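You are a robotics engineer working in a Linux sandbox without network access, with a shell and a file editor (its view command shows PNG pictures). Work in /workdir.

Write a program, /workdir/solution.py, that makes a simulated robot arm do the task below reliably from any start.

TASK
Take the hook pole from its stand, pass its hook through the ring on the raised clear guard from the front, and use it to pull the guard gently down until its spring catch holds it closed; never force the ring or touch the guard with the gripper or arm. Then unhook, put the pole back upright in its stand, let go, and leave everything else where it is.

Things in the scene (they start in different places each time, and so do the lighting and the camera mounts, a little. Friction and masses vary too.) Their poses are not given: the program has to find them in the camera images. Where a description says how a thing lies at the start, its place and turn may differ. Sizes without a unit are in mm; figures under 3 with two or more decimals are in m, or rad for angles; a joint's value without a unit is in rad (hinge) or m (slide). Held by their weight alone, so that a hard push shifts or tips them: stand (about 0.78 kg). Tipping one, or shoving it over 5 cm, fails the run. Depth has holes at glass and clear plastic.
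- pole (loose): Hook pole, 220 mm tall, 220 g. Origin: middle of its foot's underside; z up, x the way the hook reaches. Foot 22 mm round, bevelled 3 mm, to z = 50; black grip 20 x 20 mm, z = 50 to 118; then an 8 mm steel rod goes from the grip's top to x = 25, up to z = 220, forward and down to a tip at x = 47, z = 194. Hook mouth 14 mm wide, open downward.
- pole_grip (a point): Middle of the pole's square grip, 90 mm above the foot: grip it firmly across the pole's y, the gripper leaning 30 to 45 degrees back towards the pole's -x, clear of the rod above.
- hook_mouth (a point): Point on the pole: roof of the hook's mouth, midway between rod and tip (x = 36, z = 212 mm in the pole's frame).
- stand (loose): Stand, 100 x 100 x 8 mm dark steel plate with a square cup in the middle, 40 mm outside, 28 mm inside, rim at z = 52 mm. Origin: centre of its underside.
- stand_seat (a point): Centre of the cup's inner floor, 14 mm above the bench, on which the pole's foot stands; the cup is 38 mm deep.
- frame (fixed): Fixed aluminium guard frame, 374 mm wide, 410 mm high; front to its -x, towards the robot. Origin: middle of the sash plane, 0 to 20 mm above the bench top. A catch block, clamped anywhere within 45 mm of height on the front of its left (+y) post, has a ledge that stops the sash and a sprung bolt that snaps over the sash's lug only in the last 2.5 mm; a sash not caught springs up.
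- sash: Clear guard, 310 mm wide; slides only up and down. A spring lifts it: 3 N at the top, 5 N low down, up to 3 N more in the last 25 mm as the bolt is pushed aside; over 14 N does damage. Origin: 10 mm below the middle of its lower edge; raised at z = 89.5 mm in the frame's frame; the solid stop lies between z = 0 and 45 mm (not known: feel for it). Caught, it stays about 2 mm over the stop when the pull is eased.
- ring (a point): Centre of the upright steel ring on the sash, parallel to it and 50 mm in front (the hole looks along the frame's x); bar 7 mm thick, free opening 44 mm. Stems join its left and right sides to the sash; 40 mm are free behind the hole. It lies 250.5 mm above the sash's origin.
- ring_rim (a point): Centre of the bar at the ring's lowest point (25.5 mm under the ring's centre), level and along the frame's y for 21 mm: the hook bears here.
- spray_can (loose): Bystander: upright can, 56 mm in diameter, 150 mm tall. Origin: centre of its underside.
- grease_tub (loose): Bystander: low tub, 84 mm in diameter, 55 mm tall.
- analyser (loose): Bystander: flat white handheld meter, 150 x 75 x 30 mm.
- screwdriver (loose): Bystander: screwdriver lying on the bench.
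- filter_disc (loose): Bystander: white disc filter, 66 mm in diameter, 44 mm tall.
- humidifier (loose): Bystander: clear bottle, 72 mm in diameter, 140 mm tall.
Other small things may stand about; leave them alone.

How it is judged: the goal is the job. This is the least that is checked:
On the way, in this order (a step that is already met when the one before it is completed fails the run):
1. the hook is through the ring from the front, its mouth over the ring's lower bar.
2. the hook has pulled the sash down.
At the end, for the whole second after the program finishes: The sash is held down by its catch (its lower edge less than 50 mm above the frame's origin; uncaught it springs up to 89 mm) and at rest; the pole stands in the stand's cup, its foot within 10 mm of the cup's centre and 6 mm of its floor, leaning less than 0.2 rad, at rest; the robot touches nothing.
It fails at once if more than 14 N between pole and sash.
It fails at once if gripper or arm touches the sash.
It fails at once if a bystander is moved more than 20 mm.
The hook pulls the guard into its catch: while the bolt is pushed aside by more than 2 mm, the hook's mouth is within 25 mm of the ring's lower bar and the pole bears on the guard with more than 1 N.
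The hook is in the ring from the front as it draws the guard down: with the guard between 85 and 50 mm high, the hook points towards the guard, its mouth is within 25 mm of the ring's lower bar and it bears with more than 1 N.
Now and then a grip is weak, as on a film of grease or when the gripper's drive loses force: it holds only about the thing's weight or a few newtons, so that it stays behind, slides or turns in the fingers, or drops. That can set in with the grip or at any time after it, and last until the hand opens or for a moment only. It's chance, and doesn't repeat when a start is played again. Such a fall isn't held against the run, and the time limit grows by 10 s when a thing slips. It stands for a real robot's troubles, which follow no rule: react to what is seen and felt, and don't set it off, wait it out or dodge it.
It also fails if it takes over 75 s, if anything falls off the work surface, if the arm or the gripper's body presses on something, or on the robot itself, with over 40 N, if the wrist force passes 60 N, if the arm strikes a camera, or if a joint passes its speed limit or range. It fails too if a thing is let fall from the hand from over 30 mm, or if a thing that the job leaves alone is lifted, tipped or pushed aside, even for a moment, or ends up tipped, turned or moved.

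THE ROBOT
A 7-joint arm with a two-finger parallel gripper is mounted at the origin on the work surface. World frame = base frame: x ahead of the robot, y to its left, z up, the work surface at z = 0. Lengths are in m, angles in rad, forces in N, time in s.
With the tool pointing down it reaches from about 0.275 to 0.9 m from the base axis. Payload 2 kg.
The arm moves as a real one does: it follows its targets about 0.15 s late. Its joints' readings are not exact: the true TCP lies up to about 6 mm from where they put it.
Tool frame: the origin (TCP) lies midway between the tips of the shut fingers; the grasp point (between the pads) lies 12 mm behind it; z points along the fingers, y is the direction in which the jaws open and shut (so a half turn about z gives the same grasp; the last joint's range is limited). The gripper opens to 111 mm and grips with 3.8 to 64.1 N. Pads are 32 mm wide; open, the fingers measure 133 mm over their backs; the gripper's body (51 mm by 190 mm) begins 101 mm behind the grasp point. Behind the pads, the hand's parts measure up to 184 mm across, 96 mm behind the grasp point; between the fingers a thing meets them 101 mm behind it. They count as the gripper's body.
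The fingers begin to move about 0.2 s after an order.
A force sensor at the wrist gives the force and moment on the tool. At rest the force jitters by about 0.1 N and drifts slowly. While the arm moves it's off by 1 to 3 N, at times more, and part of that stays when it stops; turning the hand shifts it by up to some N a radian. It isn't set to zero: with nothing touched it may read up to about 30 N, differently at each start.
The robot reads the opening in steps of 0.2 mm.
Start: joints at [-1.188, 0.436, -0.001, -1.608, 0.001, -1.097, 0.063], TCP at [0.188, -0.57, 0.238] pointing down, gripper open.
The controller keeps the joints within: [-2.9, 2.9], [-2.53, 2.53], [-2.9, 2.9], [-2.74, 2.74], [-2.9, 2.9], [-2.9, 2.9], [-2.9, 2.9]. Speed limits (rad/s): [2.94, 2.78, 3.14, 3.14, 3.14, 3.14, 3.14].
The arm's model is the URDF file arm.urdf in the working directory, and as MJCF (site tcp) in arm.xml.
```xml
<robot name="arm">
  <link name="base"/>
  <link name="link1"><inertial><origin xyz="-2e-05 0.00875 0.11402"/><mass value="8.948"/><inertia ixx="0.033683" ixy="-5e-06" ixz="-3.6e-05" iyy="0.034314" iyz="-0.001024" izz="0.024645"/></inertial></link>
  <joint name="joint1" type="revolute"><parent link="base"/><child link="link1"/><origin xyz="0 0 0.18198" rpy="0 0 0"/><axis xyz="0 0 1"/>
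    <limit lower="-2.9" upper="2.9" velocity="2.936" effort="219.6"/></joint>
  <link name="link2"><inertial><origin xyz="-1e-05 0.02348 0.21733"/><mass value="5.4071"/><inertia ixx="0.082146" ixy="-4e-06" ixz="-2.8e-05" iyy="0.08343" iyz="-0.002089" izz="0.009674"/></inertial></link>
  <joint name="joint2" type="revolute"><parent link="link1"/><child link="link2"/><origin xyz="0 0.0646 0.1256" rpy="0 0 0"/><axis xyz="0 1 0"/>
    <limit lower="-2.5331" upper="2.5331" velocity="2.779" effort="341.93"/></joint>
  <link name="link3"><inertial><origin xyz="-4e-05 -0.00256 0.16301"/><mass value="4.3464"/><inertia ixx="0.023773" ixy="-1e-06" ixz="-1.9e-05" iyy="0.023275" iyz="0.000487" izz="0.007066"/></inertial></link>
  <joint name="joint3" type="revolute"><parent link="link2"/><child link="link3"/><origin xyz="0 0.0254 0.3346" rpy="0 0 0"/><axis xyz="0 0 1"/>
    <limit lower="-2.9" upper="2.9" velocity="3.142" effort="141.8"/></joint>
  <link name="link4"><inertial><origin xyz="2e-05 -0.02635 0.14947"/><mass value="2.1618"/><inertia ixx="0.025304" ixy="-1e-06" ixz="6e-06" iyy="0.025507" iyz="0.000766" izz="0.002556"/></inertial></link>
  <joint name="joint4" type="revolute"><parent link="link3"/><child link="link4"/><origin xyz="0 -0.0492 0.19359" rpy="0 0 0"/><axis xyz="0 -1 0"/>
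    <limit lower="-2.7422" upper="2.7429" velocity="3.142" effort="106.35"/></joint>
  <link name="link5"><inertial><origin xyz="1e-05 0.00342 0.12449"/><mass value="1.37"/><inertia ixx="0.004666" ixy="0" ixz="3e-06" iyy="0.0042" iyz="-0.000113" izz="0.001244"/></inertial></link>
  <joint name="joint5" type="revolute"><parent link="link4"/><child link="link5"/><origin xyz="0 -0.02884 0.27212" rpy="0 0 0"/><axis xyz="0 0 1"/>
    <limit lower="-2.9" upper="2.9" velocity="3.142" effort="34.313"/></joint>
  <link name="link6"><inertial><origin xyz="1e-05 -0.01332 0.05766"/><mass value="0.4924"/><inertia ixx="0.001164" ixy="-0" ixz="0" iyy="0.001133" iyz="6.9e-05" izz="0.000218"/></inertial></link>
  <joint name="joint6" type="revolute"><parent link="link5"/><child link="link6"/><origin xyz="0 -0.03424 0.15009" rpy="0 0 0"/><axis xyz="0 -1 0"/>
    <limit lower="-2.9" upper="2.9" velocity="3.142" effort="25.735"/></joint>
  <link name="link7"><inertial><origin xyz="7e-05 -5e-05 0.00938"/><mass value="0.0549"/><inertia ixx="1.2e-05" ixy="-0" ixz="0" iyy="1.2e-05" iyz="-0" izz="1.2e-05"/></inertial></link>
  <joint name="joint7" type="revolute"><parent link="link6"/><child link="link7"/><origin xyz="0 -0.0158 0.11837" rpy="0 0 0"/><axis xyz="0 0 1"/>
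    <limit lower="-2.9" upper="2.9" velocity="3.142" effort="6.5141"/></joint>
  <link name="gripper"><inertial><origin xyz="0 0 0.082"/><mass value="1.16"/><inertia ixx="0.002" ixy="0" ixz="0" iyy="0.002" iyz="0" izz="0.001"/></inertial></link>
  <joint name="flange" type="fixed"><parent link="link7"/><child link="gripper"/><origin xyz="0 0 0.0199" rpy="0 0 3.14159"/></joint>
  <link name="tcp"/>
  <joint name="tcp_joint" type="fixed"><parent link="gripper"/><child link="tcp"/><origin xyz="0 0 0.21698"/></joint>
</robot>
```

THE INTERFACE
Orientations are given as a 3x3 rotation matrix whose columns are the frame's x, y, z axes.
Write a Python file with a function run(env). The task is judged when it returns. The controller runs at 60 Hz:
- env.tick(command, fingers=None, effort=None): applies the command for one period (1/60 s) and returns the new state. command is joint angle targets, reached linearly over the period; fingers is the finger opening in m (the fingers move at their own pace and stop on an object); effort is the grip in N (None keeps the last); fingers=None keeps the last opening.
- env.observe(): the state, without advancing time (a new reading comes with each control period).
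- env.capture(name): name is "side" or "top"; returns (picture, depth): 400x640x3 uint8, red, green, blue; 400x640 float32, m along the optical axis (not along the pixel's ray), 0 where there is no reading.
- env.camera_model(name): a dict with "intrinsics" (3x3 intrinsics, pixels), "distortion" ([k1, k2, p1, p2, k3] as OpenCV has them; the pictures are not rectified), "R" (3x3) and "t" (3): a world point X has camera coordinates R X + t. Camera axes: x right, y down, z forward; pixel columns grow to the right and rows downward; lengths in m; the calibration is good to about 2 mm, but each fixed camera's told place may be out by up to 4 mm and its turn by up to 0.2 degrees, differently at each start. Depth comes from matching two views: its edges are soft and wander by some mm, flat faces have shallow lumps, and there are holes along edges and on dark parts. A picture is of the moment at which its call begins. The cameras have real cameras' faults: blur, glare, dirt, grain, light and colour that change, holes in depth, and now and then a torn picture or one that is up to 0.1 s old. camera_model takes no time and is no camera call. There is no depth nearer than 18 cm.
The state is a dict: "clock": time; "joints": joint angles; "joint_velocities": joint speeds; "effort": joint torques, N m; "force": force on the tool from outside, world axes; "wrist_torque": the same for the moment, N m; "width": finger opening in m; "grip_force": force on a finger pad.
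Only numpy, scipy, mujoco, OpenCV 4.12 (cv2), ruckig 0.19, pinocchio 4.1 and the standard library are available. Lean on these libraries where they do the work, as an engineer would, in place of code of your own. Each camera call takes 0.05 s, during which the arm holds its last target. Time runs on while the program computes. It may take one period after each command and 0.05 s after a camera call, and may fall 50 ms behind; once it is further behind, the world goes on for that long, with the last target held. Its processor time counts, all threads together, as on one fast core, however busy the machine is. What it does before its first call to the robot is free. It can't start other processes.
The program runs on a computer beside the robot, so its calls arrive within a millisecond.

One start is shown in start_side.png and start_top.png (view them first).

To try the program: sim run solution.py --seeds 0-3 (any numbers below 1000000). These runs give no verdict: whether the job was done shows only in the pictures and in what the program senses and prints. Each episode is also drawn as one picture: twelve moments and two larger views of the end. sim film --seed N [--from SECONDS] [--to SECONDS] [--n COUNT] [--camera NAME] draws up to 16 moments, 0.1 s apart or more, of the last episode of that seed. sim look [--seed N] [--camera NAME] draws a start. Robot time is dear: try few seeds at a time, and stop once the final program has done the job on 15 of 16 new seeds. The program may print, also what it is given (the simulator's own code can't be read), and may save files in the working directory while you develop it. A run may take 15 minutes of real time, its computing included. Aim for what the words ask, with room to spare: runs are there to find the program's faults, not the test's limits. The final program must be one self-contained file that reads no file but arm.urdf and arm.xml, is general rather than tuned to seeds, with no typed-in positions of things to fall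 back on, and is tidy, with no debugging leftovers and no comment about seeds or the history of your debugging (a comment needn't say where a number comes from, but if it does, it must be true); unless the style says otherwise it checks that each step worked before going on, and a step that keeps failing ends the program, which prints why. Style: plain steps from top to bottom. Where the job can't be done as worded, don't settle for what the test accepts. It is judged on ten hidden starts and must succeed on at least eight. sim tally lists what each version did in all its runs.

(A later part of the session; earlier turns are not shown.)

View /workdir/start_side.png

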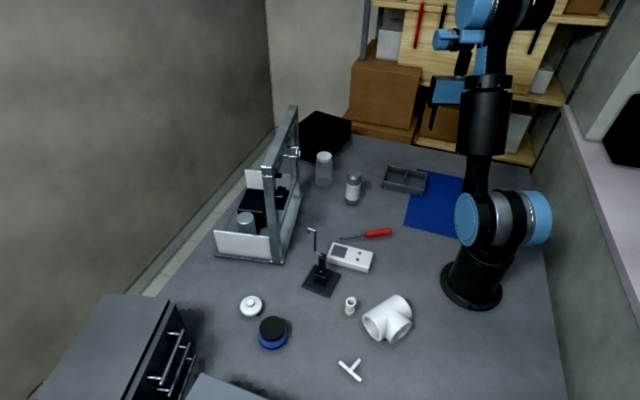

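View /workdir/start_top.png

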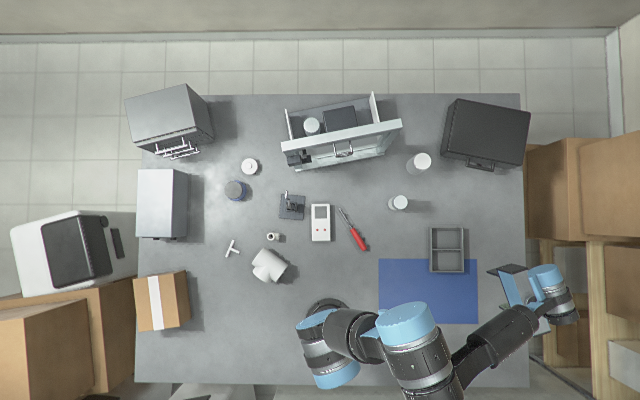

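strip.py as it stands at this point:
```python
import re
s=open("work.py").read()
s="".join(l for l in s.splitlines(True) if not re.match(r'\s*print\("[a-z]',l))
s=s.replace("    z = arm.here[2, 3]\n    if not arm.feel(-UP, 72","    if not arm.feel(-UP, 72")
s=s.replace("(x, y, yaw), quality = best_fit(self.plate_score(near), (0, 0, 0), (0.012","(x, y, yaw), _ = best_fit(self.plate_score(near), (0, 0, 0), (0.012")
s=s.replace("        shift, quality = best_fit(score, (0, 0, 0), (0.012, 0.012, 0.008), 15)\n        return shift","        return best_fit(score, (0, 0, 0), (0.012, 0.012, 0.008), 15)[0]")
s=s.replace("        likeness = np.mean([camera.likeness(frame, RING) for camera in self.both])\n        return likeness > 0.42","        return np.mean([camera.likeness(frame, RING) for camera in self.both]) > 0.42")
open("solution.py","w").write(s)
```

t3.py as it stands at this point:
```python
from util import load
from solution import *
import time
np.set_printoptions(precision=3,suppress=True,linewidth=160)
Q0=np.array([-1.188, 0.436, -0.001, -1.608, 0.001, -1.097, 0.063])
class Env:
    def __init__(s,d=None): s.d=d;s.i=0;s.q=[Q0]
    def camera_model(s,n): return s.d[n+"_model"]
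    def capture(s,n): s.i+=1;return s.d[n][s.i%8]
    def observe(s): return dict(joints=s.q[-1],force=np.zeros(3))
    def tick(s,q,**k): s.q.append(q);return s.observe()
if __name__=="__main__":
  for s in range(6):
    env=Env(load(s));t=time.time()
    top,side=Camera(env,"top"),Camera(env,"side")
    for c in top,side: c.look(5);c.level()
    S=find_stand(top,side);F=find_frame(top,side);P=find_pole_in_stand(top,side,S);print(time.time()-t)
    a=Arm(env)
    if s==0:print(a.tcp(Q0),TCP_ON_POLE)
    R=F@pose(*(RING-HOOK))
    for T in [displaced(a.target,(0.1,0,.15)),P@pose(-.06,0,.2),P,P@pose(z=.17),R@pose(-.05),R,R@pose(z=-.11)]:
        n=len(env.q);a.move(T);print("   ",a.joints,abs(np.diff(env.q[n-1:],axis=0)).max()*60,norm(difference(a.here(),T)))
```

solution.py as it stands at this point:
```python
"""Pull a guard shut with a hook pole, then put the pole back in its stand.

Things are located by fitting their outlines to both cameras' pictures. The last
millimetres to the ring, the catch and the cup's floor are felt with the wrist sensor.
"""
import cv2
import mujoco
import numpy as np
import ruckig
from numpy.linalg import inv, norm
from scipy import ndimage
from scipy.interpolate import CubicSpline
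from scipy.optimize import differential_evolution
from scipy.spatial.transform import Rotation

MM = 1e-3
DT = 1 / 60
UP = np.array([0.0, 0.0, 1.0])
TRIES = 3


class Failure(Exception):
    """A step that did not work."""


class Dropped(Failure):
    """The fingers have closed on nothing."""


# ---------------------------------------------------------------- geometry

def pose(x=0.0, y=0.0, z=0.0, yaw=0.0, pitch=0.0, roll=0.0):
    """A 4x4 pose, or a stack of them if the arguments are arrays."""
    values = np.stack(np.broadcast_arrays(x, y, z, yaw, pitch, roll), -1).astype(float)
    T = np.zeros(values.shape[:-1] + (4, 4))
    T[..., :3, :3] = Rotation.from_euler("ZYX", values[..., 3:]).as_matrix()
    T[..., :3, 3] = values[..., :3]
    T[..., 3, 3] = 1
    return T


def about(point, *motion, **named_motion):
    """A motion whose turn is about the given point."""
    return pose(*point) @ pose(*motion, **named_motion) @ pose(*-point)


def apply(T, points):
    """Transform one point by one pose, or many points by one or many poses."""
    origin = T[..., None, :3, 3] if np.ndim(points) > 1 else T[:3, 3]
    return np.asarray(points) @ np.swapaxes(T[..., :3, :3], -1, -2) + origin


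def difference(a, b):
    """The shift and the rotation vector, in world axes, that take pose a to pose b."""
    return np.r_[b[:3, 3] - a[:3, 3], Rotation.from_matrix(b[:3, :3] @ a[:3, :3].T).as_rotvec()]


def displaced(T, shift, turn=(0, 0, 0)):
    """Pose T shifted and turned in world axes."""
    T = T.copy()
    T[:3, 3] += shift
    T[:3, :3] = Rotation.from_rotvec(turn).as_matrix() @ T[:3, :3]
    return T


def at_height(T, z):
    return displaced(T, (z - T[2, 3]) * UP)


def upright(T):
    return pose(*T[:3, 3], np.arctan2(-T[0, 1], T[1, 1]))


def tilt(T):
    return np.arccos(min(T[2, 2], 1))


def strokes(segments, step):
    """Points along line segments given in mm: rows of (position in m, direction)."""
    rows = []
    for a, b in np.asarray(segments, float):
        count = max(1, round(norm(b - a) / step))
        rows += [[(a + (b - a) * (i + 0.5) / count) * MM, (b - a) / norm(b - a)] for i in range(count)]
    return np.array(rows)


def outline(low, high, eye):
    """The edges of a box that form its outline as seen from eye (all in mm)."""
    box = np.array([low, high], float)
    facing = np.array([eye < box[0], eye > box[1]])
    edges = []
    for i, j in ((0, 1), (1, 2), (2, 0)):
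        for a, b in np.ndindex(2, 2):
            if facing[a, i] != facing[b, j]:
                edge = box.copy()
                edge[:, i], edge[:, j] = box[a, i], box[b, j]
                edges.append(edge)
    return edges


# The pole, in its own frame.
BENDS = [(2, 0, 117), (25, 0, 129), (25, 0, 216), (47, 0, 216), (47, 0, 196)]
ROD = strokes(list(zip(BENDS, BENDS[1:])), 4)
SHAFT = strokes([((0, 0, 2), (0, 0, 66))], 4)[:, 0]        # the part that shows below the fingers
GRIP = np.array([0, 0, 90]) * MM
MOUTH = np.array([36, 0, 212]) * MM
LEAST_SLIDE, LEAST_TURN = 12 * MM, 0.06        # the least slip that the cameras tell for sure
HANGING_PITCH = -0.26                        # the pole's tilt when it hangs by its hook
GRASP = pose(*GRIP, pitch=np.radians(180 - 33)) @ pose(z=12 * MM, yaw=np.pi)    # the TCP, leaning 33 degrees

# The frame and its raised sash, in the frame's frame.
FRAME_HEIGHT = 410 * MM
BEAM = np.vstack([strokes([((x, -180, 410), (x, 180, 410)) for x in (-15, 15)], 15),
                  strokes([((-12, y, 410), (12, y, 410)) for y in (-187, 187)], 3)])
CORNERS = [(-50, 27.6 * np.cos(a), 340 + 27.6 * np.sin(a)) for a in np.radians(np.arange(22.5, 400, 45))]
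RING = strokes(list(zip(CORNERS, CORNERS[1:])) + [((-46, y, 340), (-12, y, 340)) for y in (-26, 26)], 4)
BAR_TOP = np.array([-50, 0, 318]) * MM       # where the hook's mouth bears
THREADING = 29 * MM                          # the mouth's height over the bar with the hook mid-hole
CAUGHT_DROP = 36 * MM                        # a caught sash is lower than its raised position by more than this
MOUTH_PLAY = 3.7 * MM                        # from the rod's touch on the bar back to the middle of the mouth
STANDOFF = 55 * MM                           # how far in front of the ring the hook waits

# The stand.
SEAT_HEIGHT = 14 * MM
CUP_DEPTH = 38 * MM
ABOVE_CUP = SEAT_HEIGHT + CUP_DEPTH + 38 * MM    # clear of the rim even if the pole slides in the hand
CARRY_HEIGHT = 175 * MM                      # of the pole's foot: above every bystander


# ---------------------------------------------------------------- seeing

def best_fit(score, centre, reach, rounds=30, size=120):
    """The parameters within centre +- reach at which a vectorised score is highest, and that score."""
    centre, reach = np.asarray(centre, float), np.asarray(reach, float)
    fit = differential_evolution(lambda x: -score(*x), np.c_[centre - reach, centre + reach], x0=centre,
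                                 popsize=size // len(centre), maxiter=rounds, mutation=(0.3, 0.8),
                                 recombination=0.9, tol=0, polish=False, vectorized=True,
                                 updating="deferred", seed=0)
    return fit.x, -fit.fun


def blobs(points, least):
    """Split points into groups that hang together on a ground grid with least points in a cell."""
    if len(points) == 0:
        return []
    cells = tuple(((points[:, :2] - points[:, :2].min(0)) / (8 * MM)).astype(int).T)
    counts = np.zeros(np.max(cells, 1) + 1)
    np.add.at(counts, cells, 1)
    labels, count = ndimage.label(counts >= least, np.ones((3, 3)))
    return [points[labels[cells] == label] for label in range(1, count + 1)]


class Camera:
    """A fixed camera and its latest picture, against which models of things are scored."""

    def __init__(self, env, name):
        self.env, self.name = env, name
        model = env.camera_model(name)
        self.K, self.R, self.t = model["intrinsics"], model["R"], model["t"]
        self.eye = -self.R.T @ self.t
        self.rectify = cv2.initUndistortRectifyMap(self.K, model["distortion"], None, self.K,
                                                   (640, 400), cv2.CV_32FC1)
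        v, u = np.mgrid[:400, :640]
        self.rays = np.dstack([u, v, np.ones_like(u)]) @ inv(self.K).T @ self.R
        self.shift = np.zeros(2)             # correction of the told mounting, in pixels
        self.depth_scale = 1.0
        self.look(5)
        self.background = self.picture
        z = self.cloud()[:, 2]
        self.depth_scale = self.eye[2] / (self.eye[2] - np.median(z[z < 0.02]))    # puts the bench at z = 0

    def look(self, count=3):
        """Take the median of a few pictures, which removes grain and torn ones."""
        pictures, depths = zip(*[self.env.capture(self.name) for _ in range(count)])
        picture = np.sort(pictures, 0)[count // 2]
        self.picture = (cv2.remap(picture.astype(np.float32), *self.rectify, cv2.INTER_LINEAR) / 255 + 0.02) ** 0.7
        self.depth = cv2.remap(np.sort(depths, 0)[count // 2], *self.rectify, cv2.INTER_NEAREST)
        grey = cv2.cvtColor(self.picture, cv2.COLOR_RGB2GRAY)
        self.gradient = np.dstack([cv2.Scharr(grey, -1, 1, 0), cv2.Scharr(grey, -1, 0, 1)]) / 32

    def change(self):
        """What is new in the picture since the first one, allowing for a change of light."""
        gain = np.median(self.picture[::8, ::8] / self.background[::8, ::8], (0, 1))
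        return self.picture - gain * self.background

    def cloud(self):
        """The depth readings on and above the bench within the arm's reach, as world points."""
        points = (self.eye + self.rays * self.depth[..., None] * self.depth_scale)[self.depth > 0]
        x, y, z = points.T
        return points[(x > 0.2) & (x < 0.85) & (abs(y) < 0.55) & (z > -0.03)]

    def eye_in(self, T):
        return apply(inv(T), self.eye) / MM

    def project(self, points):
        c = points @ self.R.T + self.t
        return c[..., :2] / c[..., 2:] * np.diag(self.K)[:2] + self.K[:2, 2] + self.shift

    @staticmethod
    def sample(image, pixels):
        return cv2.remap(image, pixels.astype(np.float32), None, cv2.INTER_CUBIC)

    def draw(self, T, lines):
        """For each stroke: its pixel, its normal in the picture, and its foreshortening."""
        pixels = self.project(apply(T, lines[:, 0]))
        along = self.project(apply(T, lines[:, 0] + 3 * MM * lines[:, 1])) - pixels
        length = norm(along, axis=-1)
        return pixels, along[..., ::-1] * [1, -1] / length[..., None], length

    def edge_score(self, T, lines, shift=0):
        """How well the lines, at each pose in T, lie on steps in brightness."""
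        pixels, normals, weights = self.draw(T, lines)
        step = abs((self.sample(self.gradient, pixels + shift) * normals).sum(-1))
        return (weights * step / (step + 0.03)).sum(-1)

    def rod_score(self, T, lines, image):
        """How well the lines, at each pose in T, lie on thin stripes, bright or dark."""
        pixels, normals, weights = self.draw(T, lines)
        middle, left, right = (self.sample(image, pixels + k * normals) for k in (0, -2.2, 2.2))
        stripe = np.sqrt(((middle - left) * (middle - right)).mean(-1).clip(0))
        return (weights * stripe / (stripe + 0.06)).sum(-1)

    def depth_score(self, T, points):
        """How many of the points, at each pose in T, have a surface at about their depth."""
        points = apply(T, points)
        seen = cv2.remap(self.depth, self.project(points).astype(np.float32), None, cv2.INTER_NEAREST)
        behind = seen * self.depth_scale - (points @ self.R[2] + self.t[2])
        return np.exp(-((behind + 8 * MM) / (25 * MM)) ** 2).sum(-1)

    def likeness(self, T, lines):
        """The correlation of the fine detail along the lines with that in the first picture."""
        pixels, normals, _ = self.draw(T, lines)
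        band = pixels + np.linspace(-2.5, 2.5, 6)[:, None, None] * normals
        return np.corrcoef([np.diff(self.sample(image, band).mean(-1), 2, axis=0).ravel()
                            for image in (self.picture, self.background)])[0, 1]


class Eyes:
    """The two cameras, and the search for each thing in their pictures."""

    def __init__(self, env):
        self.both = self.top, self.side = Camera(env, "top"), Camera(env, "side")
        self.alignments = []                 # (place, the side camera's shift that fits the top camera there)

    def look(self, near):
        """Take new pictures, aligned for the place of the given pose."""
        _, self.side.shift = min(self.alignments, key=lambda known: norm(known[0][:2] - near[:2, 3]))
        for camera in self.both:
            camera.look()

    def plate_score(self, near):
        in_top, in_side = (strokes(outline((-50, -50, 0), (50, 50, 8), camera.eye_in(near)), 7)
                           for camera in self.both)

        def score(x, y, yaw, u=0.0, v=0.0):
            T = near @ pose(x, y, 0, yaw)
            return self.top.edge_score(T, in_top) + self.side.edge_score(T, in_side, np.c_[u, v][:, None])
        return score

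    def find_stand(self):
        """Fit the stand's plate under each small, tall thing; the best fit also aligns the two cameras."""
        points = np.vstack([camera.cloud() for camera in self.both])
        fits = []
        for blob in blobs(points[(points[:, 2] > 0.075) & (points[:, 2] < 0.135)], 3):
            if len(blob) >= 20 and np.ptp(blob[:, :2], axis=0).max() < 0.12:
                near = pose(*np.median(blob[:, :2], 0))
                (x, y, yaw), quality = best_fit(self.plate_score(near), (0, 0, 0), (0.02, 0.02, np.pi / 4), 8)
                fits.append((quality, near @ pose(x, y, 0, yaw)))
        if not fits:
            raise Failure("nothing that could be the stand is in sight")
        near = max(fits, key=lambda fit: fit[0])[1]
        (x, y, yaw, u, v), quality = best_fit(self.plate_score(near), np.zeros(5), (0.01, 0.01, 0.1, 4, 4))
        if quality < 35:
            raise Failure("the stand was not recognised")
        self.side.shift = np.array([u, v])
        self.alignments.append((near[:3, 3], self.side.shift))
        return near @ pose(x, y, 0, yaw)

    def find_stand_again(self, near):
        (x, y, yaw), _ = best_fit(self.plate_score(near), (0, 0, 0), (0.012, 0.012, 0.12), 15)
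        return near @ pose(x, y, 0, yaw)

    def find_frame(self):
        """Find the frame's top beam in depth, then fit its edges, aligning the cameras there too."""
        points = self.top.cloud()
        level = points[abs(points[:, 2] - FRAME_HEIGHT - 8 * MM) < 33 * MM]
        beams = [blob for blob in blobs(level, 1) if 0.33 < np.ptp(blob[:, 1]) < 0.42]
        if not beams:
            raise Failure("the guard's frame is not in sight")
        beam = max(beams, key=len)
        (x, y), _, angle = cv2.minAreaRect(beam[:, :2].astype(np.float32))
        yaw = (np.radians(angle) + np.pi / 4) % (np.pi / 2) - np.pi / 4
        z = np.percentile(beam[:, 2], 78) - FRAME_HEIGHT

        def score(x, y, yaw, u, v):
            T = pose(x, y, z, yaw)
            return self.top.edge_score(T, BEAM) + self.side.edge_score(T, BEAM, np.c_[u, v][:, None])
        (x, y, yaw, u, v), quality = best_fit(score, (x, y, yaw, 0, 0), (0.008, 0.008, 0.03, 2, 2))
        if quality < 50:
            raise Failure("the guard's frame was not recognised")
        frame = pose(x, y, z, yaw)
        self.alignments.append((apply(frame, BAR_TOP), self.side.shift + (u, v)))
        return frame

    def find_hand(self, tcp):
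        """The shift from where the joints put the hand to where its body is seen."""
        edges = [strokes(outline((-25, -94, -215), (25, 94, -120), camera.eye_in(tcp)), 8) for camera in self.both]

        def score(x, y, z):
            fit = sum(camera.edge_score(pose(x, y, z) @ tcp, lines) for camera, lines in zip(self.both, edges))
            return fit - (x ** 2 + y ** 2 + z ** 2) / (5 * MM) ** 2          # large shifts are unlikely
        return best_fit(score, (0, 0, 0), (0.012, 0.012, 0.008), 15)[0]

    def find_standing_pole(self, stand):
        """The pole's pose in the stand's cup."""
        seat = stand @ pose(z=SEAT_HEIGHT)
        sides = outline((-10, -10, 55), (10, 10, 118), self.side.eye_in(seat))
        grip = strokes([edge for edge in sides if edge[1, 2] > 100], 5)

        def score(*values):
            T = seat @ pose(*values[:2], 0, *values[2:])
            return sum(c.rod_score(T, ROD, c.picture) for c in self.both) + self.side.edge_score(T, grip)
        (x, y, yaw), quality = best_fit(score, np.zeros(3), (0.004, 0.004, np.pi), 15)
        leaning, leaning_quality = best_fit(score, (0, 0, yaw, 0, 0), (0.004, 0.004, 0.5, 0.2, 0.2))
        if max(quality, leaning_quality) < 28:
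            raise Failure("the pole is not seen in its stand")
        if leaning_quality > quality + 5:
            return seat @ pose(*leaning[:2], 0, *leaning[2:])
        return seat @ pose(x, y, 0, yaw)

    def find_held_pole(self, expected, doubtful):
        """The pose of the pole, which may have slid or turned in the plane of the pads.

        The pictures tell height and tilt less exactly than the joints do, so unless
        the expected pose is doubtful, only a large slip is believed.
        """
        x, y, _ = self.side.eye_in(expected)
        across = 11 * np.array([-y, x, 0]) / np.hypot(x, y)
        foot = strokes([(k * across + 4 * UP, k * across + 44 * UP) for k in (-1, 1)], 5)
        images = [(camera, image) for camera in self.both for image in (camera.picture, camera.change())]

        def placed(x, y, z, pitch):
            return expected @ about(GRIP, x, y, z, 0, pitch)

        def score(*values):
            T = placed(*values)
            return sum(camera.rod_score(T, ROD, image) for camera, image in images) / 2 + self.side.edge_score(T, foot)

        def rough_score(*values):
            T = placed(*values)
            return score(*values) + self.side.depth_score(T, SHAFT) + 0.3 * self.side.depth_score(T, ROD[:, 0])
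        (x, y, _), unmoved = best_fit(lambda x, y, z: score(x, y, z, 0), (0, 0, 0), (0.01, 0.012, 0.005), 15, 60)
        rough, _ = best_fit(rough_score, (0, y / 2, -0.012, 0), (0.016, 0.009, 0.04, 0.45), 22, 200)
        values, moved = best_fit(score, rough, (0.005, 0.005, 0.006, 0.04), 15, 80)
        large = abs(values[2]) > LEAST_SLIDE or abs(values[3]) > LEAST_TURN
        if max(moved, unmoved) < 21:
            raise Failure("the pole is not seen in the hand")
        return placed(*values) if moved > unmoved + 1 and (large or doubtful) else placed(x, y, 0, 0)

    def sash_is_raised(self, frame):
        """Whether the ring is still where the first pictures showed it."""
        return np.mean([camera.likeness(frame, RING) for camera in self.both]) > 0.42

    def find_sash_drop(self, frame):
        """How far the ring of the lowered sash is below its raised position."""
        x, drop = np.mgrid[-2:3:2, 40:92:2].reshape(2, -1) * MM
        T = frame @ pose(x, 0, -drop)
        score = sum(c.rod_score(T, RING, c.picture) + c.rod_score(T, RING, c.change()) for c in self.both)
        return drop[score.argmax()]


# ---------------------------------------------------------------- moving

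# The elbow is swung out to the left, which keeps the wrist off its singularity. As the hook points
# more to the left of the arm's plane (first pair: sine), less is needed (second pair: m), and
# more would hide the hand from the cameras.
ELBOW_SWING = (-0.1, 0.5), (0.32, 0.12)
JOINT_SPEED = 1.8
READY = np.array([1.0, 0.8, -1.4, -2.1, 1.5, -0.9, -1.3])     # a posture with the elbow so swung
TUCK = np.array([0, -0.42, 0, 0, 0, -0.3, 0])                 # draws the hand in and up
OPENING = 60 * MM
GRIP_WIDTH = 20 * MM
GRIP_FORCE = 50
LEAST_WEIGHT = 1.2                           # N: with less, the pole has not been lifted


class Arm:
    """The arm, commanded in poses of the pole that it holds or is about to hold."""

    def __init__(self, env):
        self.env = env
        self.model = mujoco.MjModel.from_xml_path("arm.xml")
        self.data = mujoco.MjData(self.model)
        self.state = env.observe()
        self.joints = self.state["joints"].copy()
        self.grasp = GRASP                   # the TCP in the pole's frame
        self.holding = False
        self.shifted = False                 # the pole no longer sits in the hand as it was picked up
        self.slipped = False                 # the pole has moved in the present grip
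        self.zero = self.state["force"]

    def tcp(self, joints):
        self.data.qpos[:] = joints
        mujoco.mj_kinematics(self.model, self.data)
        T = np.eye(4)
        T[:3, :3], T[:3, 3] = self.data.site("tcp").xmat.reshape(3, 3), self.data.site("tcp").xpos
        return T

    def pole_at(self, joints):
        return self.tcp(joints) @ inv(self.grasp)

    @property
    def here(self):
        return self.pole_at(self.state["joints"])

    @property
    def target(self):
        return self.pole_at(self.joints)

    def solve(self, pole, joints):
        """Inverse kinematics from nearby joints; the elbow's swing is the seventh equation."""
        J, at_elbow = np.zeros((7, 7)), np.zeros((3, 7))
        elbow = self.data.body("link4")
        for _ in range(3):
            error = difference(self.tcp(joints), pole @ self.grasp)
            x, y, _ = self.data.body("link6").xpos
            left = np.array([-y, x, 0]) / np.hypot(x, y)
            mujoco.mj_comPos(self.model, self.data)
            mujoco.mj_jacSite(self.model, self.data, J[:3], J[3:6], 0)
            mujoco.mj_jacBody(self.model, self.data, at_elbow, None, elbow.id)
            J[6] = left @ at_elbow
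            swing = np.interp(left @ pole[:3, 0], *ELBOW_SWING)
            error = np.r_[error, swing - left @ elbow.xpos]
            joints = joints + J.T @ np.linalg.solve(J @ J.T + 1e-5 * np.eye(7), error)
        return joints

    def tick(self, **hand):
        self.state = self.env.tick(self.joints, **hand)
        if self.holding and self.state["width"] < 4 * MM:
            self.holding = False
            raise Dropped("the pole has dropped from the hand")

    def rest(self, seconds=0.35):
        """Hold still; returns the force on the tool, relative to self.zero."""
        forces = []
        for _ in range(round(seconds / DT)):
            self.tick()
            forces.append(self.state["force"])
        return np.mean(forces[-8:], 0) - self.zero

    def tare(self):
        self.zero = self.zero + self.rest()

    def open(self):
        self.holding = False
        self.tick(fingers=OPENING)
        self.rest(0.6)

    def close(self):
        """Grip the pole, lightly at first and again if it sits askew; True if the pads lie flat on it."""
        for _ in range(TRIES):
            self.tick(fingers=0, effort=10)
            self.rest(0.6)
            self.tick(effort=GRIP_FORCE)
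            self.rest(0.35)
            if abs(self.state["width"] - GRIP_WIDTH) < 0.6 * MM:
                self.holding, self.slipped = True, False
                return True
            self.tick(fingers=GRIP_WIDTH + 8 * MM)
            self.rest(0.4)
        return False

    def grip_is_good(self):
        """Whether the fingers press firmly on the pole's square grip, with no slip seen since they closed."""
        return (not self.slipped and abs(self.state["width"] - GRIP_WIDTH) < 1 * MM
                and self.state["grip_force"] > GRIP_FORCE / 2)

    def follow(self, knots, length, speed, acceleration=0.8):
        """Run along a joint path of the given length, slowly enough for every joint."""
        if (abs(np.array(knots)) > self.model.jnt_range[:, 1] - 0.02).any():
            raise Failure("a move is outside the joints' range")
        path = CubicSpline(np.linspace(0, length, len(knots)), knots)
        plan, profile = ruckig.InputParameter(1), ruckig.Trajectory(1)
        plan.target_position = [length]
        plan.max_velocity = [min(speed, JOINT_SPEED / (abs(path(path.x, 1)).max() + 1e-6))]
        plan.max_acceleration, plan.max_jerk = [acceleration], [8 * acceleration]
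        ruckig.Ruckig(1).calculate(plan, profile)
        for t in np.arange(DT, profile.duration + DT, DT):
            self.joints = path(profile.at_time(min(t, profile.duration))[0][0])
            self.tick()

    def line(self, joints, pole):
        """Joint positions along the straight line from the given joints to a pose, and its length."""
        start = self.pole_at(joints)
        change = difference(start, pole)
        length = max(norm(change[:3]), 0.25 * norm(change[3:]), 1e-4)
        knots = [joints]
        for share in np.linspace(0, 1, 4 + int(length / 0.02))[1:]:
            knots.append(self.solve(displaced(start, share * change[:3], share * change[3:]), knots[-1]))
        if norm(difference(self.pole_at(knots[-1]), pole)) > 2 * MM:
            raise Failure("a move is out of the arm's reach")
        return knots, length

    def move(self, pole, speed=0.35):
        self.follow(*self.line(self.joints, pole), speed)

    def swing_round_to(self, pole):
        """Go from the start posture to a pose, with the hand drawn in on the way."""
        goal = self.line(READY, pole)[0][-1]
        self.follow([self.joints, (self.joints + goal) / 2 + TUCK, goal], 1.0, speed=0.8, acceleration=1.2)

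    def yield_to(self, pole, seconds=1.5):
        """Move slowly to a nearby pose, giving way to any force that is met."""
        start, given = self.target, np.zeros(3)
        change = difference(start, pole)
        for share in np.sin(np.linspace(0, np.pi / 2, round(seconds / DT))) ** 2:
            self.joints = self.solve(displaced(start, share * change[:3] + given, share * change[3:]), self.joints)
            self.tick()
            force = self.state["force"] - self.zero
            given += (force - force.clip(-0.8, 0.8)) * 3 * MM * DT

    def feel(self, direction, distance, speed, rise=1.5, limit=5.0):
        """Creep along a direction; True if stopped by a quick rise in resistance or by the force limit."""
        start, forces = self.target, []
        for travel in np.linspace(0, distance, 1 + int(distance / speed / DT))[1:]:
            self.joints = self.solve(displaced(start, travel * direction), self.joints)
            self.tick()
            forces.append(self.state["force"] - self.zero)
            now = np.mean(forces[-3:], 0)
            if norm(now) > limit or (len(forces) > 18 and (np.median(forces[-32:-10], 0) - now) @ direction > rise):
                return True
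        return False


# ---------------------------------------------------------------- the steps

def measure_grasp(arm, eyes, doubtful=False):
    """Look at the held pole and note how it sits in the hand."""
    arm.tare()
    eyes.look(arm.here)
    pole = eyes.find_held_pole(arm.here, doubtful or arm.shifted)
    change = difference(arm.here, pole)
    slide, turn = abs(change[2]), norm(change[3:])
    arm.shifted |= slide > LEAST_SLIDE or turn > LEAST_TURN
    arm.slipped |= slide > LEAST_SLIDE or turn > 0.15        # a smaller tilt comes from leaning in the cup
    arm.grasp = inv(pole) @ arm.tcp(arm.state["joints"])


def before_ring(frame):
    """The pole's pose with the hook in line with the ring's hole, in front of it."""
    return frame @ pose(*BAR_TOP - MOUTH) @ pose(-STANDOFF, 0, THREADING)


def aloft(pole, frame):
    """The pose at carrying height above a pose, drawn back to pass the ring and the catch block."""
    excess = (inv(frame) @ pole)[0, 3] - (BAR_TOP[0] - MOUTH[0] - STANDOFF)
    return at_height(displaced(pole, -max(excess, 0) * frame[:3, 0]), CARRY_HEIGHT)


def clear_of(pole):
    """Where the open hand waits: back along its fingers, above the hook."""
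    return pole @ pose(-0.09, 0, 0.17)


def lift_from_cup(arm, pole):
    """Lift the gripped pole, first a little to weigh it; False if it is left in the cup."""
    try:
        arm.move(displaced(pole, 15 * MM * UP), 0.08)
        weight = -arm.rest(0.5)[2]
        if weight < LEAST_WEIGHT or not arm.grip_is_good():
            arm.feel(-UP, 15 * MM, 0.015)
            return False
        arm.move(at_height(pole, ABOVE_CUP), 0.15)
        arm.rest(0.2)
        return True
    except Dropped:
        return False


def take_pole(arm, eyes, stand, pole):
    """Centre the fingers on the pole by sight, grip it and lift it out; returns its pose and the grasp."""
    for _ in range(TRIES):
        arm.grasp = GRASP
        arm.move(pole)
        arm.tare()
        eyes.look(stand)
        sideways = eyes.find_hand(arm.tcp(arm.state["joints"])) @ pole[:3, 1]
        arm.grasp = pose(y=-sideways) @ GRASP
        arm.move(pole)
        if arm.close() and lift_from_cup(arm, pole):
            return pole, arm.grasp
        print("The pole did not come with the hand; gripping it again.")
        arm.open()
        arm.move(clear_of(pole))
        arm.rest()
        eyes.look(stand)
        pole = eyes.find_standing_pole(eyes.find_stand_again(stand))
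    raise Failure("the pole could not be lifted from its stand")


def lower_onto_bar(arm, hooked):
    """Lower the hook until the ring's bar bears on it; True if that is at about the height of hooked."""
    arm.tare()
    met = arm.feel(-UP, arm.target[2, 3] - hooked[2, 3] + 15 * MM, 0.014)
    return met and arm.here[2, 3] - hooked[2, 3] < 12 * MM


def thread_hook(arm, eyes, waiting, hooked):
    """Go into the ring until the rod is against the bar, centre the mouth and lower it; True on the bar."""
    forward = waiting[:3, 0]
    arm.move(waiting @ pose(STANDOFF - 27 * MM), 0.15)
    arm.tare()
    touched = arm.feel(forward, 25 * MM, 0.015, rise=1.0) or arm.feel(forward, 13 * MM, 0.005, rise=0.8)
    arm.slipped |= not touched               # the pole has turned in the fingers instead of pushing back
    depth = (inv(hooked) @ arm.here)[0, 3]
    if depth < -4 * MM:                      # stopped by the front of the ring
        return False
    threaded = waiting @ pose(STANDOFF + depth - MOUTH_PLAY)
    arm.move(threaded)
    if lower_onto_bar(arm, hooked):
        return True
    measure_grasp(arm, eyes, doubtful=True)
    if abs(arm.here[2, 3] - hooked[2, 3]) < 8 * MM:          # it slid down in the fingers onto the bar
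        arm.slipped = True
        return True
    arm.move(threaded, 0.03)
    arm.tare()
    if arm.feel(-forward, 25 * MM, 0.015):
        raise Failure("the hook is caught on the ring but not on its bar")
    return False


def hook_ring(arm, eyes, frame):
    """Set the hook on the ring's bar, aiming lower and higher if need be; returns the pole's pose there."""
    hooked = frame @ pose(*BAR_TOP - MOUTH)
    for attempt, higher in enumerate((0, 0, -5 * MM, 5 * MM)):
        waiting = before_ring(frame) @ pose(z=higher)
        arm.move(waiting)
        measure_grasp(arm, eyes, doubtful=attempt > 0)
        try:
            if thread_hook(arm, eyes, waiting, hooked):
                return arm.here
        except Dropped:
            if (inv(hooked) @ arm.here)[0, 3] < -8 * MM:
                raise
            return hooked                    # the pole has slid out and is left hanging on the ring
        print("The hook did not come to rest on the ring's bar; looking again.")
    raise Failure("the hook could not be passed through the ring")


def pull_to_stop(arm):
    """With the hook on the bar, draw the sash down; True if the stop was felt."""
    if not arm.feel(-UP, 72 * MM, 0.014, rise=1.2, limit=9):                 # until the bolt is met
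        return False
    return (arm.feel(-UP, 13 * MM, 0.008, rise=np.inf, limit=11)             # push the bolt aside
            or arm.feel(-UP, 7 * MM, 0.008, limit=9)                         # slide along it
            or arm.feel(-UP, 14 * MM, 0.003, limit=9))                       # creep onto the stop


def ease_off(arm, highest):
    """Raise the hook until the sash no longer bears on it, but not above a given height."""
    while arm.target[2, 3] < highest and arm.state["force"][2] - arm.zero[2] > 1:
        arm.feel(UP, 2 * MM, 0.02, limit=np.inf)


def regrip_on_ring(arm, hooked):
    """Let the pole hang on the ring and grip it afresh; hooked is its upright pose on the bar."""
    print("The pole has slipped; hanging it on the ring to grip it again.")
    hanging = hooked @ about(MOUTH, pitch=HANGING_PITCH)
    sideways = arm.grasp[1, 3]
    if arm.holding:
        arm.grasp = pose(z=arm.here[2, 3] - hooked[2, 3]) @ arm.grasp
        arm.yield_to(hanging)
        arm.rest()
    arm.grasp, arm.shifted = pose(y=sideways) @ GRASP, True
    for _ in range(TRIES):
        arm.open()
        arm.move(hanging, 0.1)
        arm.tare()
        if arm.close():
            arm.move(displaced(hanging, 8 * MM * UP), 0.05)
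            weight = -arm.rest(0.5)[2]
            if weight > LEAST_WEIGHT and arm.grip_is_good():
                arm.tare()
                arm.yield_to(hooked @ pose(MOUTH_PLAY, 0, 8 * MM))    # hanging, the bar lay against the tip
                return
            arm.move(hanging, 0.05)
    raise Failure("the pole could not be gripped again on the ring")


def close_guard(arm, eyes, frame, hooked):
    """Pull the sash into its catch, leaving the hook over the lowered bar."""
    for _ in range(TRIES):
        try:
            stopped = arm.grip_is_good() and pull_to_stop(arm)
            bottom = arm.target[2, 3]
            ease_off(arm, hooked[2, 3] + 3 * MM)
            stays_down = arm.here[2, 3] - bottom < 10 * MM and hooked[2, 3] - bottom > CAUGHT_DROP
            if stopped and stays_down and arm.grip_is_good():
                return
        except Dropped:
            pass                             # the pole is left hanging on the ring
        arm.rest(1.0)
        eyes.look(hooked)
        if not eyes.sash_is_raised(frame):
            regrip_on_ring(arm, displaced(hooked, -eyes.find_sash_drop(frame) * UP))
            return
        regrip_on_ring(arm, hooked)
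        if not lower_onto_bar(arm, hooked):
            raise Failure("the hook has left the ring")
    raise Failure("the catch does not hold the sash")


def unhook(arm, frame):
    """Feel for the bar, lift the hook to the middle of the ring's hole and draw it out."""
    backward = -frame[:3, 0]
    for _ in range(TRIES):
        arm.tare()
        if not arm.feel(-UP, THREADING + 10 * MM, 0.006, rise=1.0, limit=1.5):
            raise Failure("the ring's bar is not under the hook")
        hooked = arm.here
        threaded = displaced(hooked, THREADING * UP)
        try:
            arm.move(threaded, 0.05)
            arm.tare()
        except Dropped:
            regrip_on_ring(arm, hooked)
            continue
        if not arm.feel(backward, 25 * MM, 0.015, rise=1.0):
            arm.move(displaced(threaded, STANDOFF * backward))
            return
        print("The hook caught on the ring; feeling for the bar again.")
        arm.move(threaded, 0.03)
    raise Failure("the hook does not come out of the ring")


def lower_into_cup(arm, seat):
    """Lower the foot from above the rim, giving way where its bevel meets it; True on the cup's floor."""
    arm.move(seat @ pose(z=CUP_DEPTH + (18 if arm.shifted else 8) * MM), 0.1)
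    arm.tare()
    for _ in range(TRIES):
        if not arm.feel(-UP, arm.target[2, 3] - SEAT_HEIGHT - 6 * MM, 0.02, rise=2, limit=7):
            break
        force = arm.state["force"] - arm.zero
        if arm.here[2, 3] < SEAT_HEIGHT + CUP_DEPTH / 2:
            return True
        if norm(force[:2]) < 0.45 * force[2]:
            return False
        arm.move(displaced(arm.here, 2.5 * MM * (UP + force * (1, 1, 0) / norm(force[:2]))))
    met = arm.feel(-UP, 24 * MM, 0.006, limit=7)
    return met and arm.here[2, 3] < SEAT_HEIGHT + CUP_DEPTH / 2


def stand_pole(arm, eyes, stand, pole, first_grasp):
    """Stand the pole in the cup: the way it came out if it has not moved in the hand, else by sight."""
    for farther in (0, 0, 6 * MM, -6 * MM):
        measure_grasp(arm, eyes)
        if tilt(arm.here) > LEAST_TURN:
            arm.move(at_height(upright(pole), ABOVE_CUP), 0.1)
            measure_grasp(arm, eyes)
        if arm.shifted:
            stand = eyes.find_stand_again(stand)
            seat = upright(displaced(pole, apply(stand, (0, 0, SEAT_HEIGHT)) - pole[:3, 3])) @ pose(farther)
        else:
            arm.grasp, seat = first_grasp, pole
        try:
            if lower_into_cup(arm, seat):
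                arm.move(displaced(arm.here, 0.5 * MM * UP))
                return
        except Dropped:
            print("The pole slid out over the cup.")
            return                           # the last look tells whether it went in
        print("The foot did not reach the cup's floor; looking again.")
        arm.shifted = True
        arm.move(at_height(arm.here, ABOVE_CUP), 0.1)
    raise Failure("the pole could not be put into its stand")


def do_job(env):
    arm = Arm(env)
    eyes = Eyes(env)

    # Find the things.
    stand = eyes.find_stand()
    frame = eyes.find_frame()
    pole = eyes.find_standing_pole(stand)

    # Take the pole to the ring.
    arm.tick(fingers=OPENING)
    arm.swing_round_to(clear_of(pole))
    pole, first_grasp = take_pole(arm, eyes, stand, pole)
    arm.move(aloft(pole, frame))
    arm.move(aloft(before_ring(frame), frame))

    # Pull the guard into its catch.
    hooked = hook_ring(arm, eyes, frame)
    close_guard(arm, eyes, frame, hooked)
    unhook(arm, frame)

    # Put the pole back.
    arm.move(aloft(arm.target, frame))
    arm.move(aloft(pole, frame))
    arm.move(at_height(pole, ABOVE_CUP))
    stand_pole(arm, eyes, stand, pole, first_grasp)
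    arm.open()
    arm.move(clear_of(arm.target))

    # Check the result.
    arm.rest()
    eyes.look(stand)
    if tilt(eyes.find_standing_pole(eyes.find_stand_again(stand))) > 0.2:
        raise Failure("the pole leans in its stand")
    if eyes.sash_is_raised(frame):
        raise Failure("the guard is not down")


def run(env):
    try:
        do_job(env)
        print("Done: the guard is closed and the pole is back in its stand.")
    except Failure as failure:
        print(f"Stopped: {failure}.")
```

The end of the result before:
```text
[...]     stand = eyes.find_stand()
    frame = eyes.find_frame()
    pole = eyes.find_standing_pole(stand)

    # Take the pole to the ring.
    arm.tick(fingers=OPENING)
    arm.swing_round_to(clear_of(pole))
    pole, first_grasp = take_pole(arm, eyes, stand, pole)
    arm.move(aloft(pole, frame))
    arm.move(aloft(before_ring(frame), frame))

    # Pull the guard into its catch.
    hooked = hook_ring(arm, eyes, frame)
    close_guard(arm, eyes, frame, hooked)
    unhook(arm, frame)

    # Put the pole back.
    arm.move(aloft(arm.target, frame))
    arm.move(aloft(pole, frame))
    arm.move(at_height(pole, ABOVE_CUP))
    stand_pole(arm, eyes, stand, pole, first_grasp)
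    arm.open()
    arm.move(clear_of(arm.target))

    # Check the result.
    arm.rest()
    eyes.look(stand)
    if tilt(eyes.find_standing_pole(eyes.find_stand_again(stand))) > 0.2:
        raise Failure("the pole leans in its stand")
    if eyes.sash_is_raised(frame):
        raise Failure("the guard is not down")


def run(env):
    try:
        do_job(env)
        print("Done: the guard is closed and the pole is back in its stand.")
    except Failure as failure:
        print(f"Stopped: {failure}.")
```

```bash
cd /workdir; python3 - <<'E'
s=open("work.py").read()
def rep(a,b):
    global s
    assert a in s,a
    s=s.replace(a,b)
rep("LEAST_WEIGHT = 1.2","LEAST_WEIGHT = 1.0");rep("quality < 35","quality < 32");rep("quality < 50","quality < 42");rep("leaning_quality) < 28","leaning_quality) < 26")
rep('''def measure_grasp(''','''def patiently(search):
    """Run a search, which takes its own pictures, up to TRIES times."""
    for _ in range(TRIES - 1):
        try:
            return search()
        except Failure as failure:
            print(f"Looking again: {failure}.")
    return search()


def survey(env):
    """Find the stand, the frame and the pole."""
    eyes = Eyes(env)
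    stand = eyes.find_stand()
    return eyes, stand, eyes.find_frame(), eyes.find_standing_pole(stand)


def measure_grasp(''')
rep('''    arm.tare()
    eyes.look(arm.here)
    pole = eyes.find_held_pole(arm.here, doubtful or arm.shifted)
''','''    def search():
        eyes.look(arm.here)
        return eyes.find_held_pole(arm.here, doubtful or arm.shifted)
    arm.tare()
    pole = patiently(search)
''')
rep('''    eyes = Eyes(env)

    # Find the things.
    stand = eyes.find_stand()
    frame = eyes.find_frame()
    pole = eyes.find_standing_pole(stand)
''','''    eyes, stand, frame, pole = patiently(lambda: survey(env))
''')
rep("    def find_stand_again(self, near):\n",'    def find_stand_again(self, near):\n        """The stand\'s pose, in case it has been nudged."""\n')
rep("    def plate_score(self, near):\n",'    def plate_score(self, near):\n        """A score for small shifts and turns of the stand, and for a shift u, v of the side picture."""\n')
rep("def upright(T):\n",'def upright(T):\n    """Pose T without its tilt."""\n')
rep("    def tare(self):\n",'    def tare(self):\n        """Hold still and take the present force as zero."""\n')
rep("    def here(self):\n",'    def here(self):\n        """The pole\'s pose by the joints\' readings."""\n')
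rep("    def target(self):\n",'    def target(self):\n        """The pole\'s pose as commanded."""\n')
open("work.py","w").write(s)
E
python3 strip.py; cat > t13.py <<'E'
from t3 import *
import glob,pickle
a=Arm(Env());pk=[]
for fn in sorted(glob.glob("old/r_*")+glob.glob("data/r_*")):
    r=pickle.load(open(fn,"rb"));L=r["log"];t=np.array([s["clock"] for q,s in L]);f=np.array([s["force"] for q,s in L]);N=r["notes"]
    tb=[tt for tt,n in N if n[0]=="bar"];te=[tt for tt,n in N if n[0]=="eased"];tbolt=[tt for tt,n in N if n[0]=="bolt"]
    if not tbolt or not te or te[-1]<tbolt[-1]: continue
    z=np.median(f[(t>tb[-1]-.5)&(t<tb[-1]-.2)],0);F=norm(f-z,axis=1)
    pk.append((F[(t>tbolt[-1])&(t<tbolt[-1]+2)].max(),F[(t>tbolt[-1]+2)&(t<te[-1])].max()))
pk=np.array(pk);print(len(pk),"bolt",pk[:,0].min(),pk[:,0].max(),"stop",pk[:,1].min(),pk[:,1].max())
rng=np.random.default_rng(0);H=np.array([(x,y,z) for x in(-.026,.026) for y,z in((-.095,-.113),(.095,-.113),(-.095,-.215),(.095,-.215),(-.045,0),(.045,0),(0,0))]);o=[]
for i in range(300):
    sd=rng.choice([-1,1]);F=pose(rng.uniform(.56,.71),rng.uniform(-.17,.17),0.01,rng.uniform(-.2,.2));P=pose(rng.uniform(.32,.6),sd*rng.uniform(.18,.42),.014,rng.uniform(-.3,.3))
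    p=(inv(F)@P)[:2,3]
    if p[0]>-.075 or (p[0]>-.12 and abs(p[1])<.15):continue
    env=Env();a=Arm(env);a.swing_round_to(clear_of(P));n=len(env.q);a.move(P);X=np.array([apply(a.tcp(q),H) for q in env.q[::2]]);Y=apply(inv(F),X.reshape(-1,3))
    d=norm(np.maximum(np.maximum([-.06,-.19,0]-Y,Y-[.2,.19,.41]),0),axis=1).min()
    rod=apply(P,ROD[:,0]);dp=norm(X[:n//2].reshape(-1,1,3)-rod,axis=2).min()
    o.append((d,dp,X[:n//2,:,2].min(),*P[:2,3],*F[:2,3]))
o=np.array(o);print(o.min(0));print(o[np.argsort(o[:,0])[:5]])
E
OMP_NUM_THREADS=1 python3 t13.py; grep -n "print" solution.py; awk 'length>120' solution.py
```

```text
43 bolt 7.496220459419278 9.63651043095308 stop 6.984927959698724 10.202849016546722
[ 0.     0.036  0.204  0.32  -0.419  0.561 -0.169]
[[ 0.     0.1    0.239  0.501 -0.328  0.564 -0.128]
 [ 0.     0.065  0.239  0.528  0.384  0.577 -0.032]
 [ 0.     0.067  0.234  0.49   0.226  0.59   0.046]
 [ 0.     0.1    0.239  0.552  0.306  0.65   0.122]
 [ 0.     0.058  0.239  0.468  0.385  0.573 -0.017]]
549:            print(f"Looking again: {failure}.")
617:        print("The pole did not come with the hand; gripping it again.")
672:        print("The hook did not come to rest on the ring's bar; looking again.")
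693:    print("The pole has slipped; hanging it on the ring to grip it again.")
757:        print("The hook caught on the ring; feeling for the bar again.")
796:            print("The pole slid out over the cup.")
798:        print("The foot did not reach the cup's floor; looking again.")
840:        print("Done: the guard is closed and the pole is back in its stand.")
842:        print(f"Stopped: {failure}.")
```

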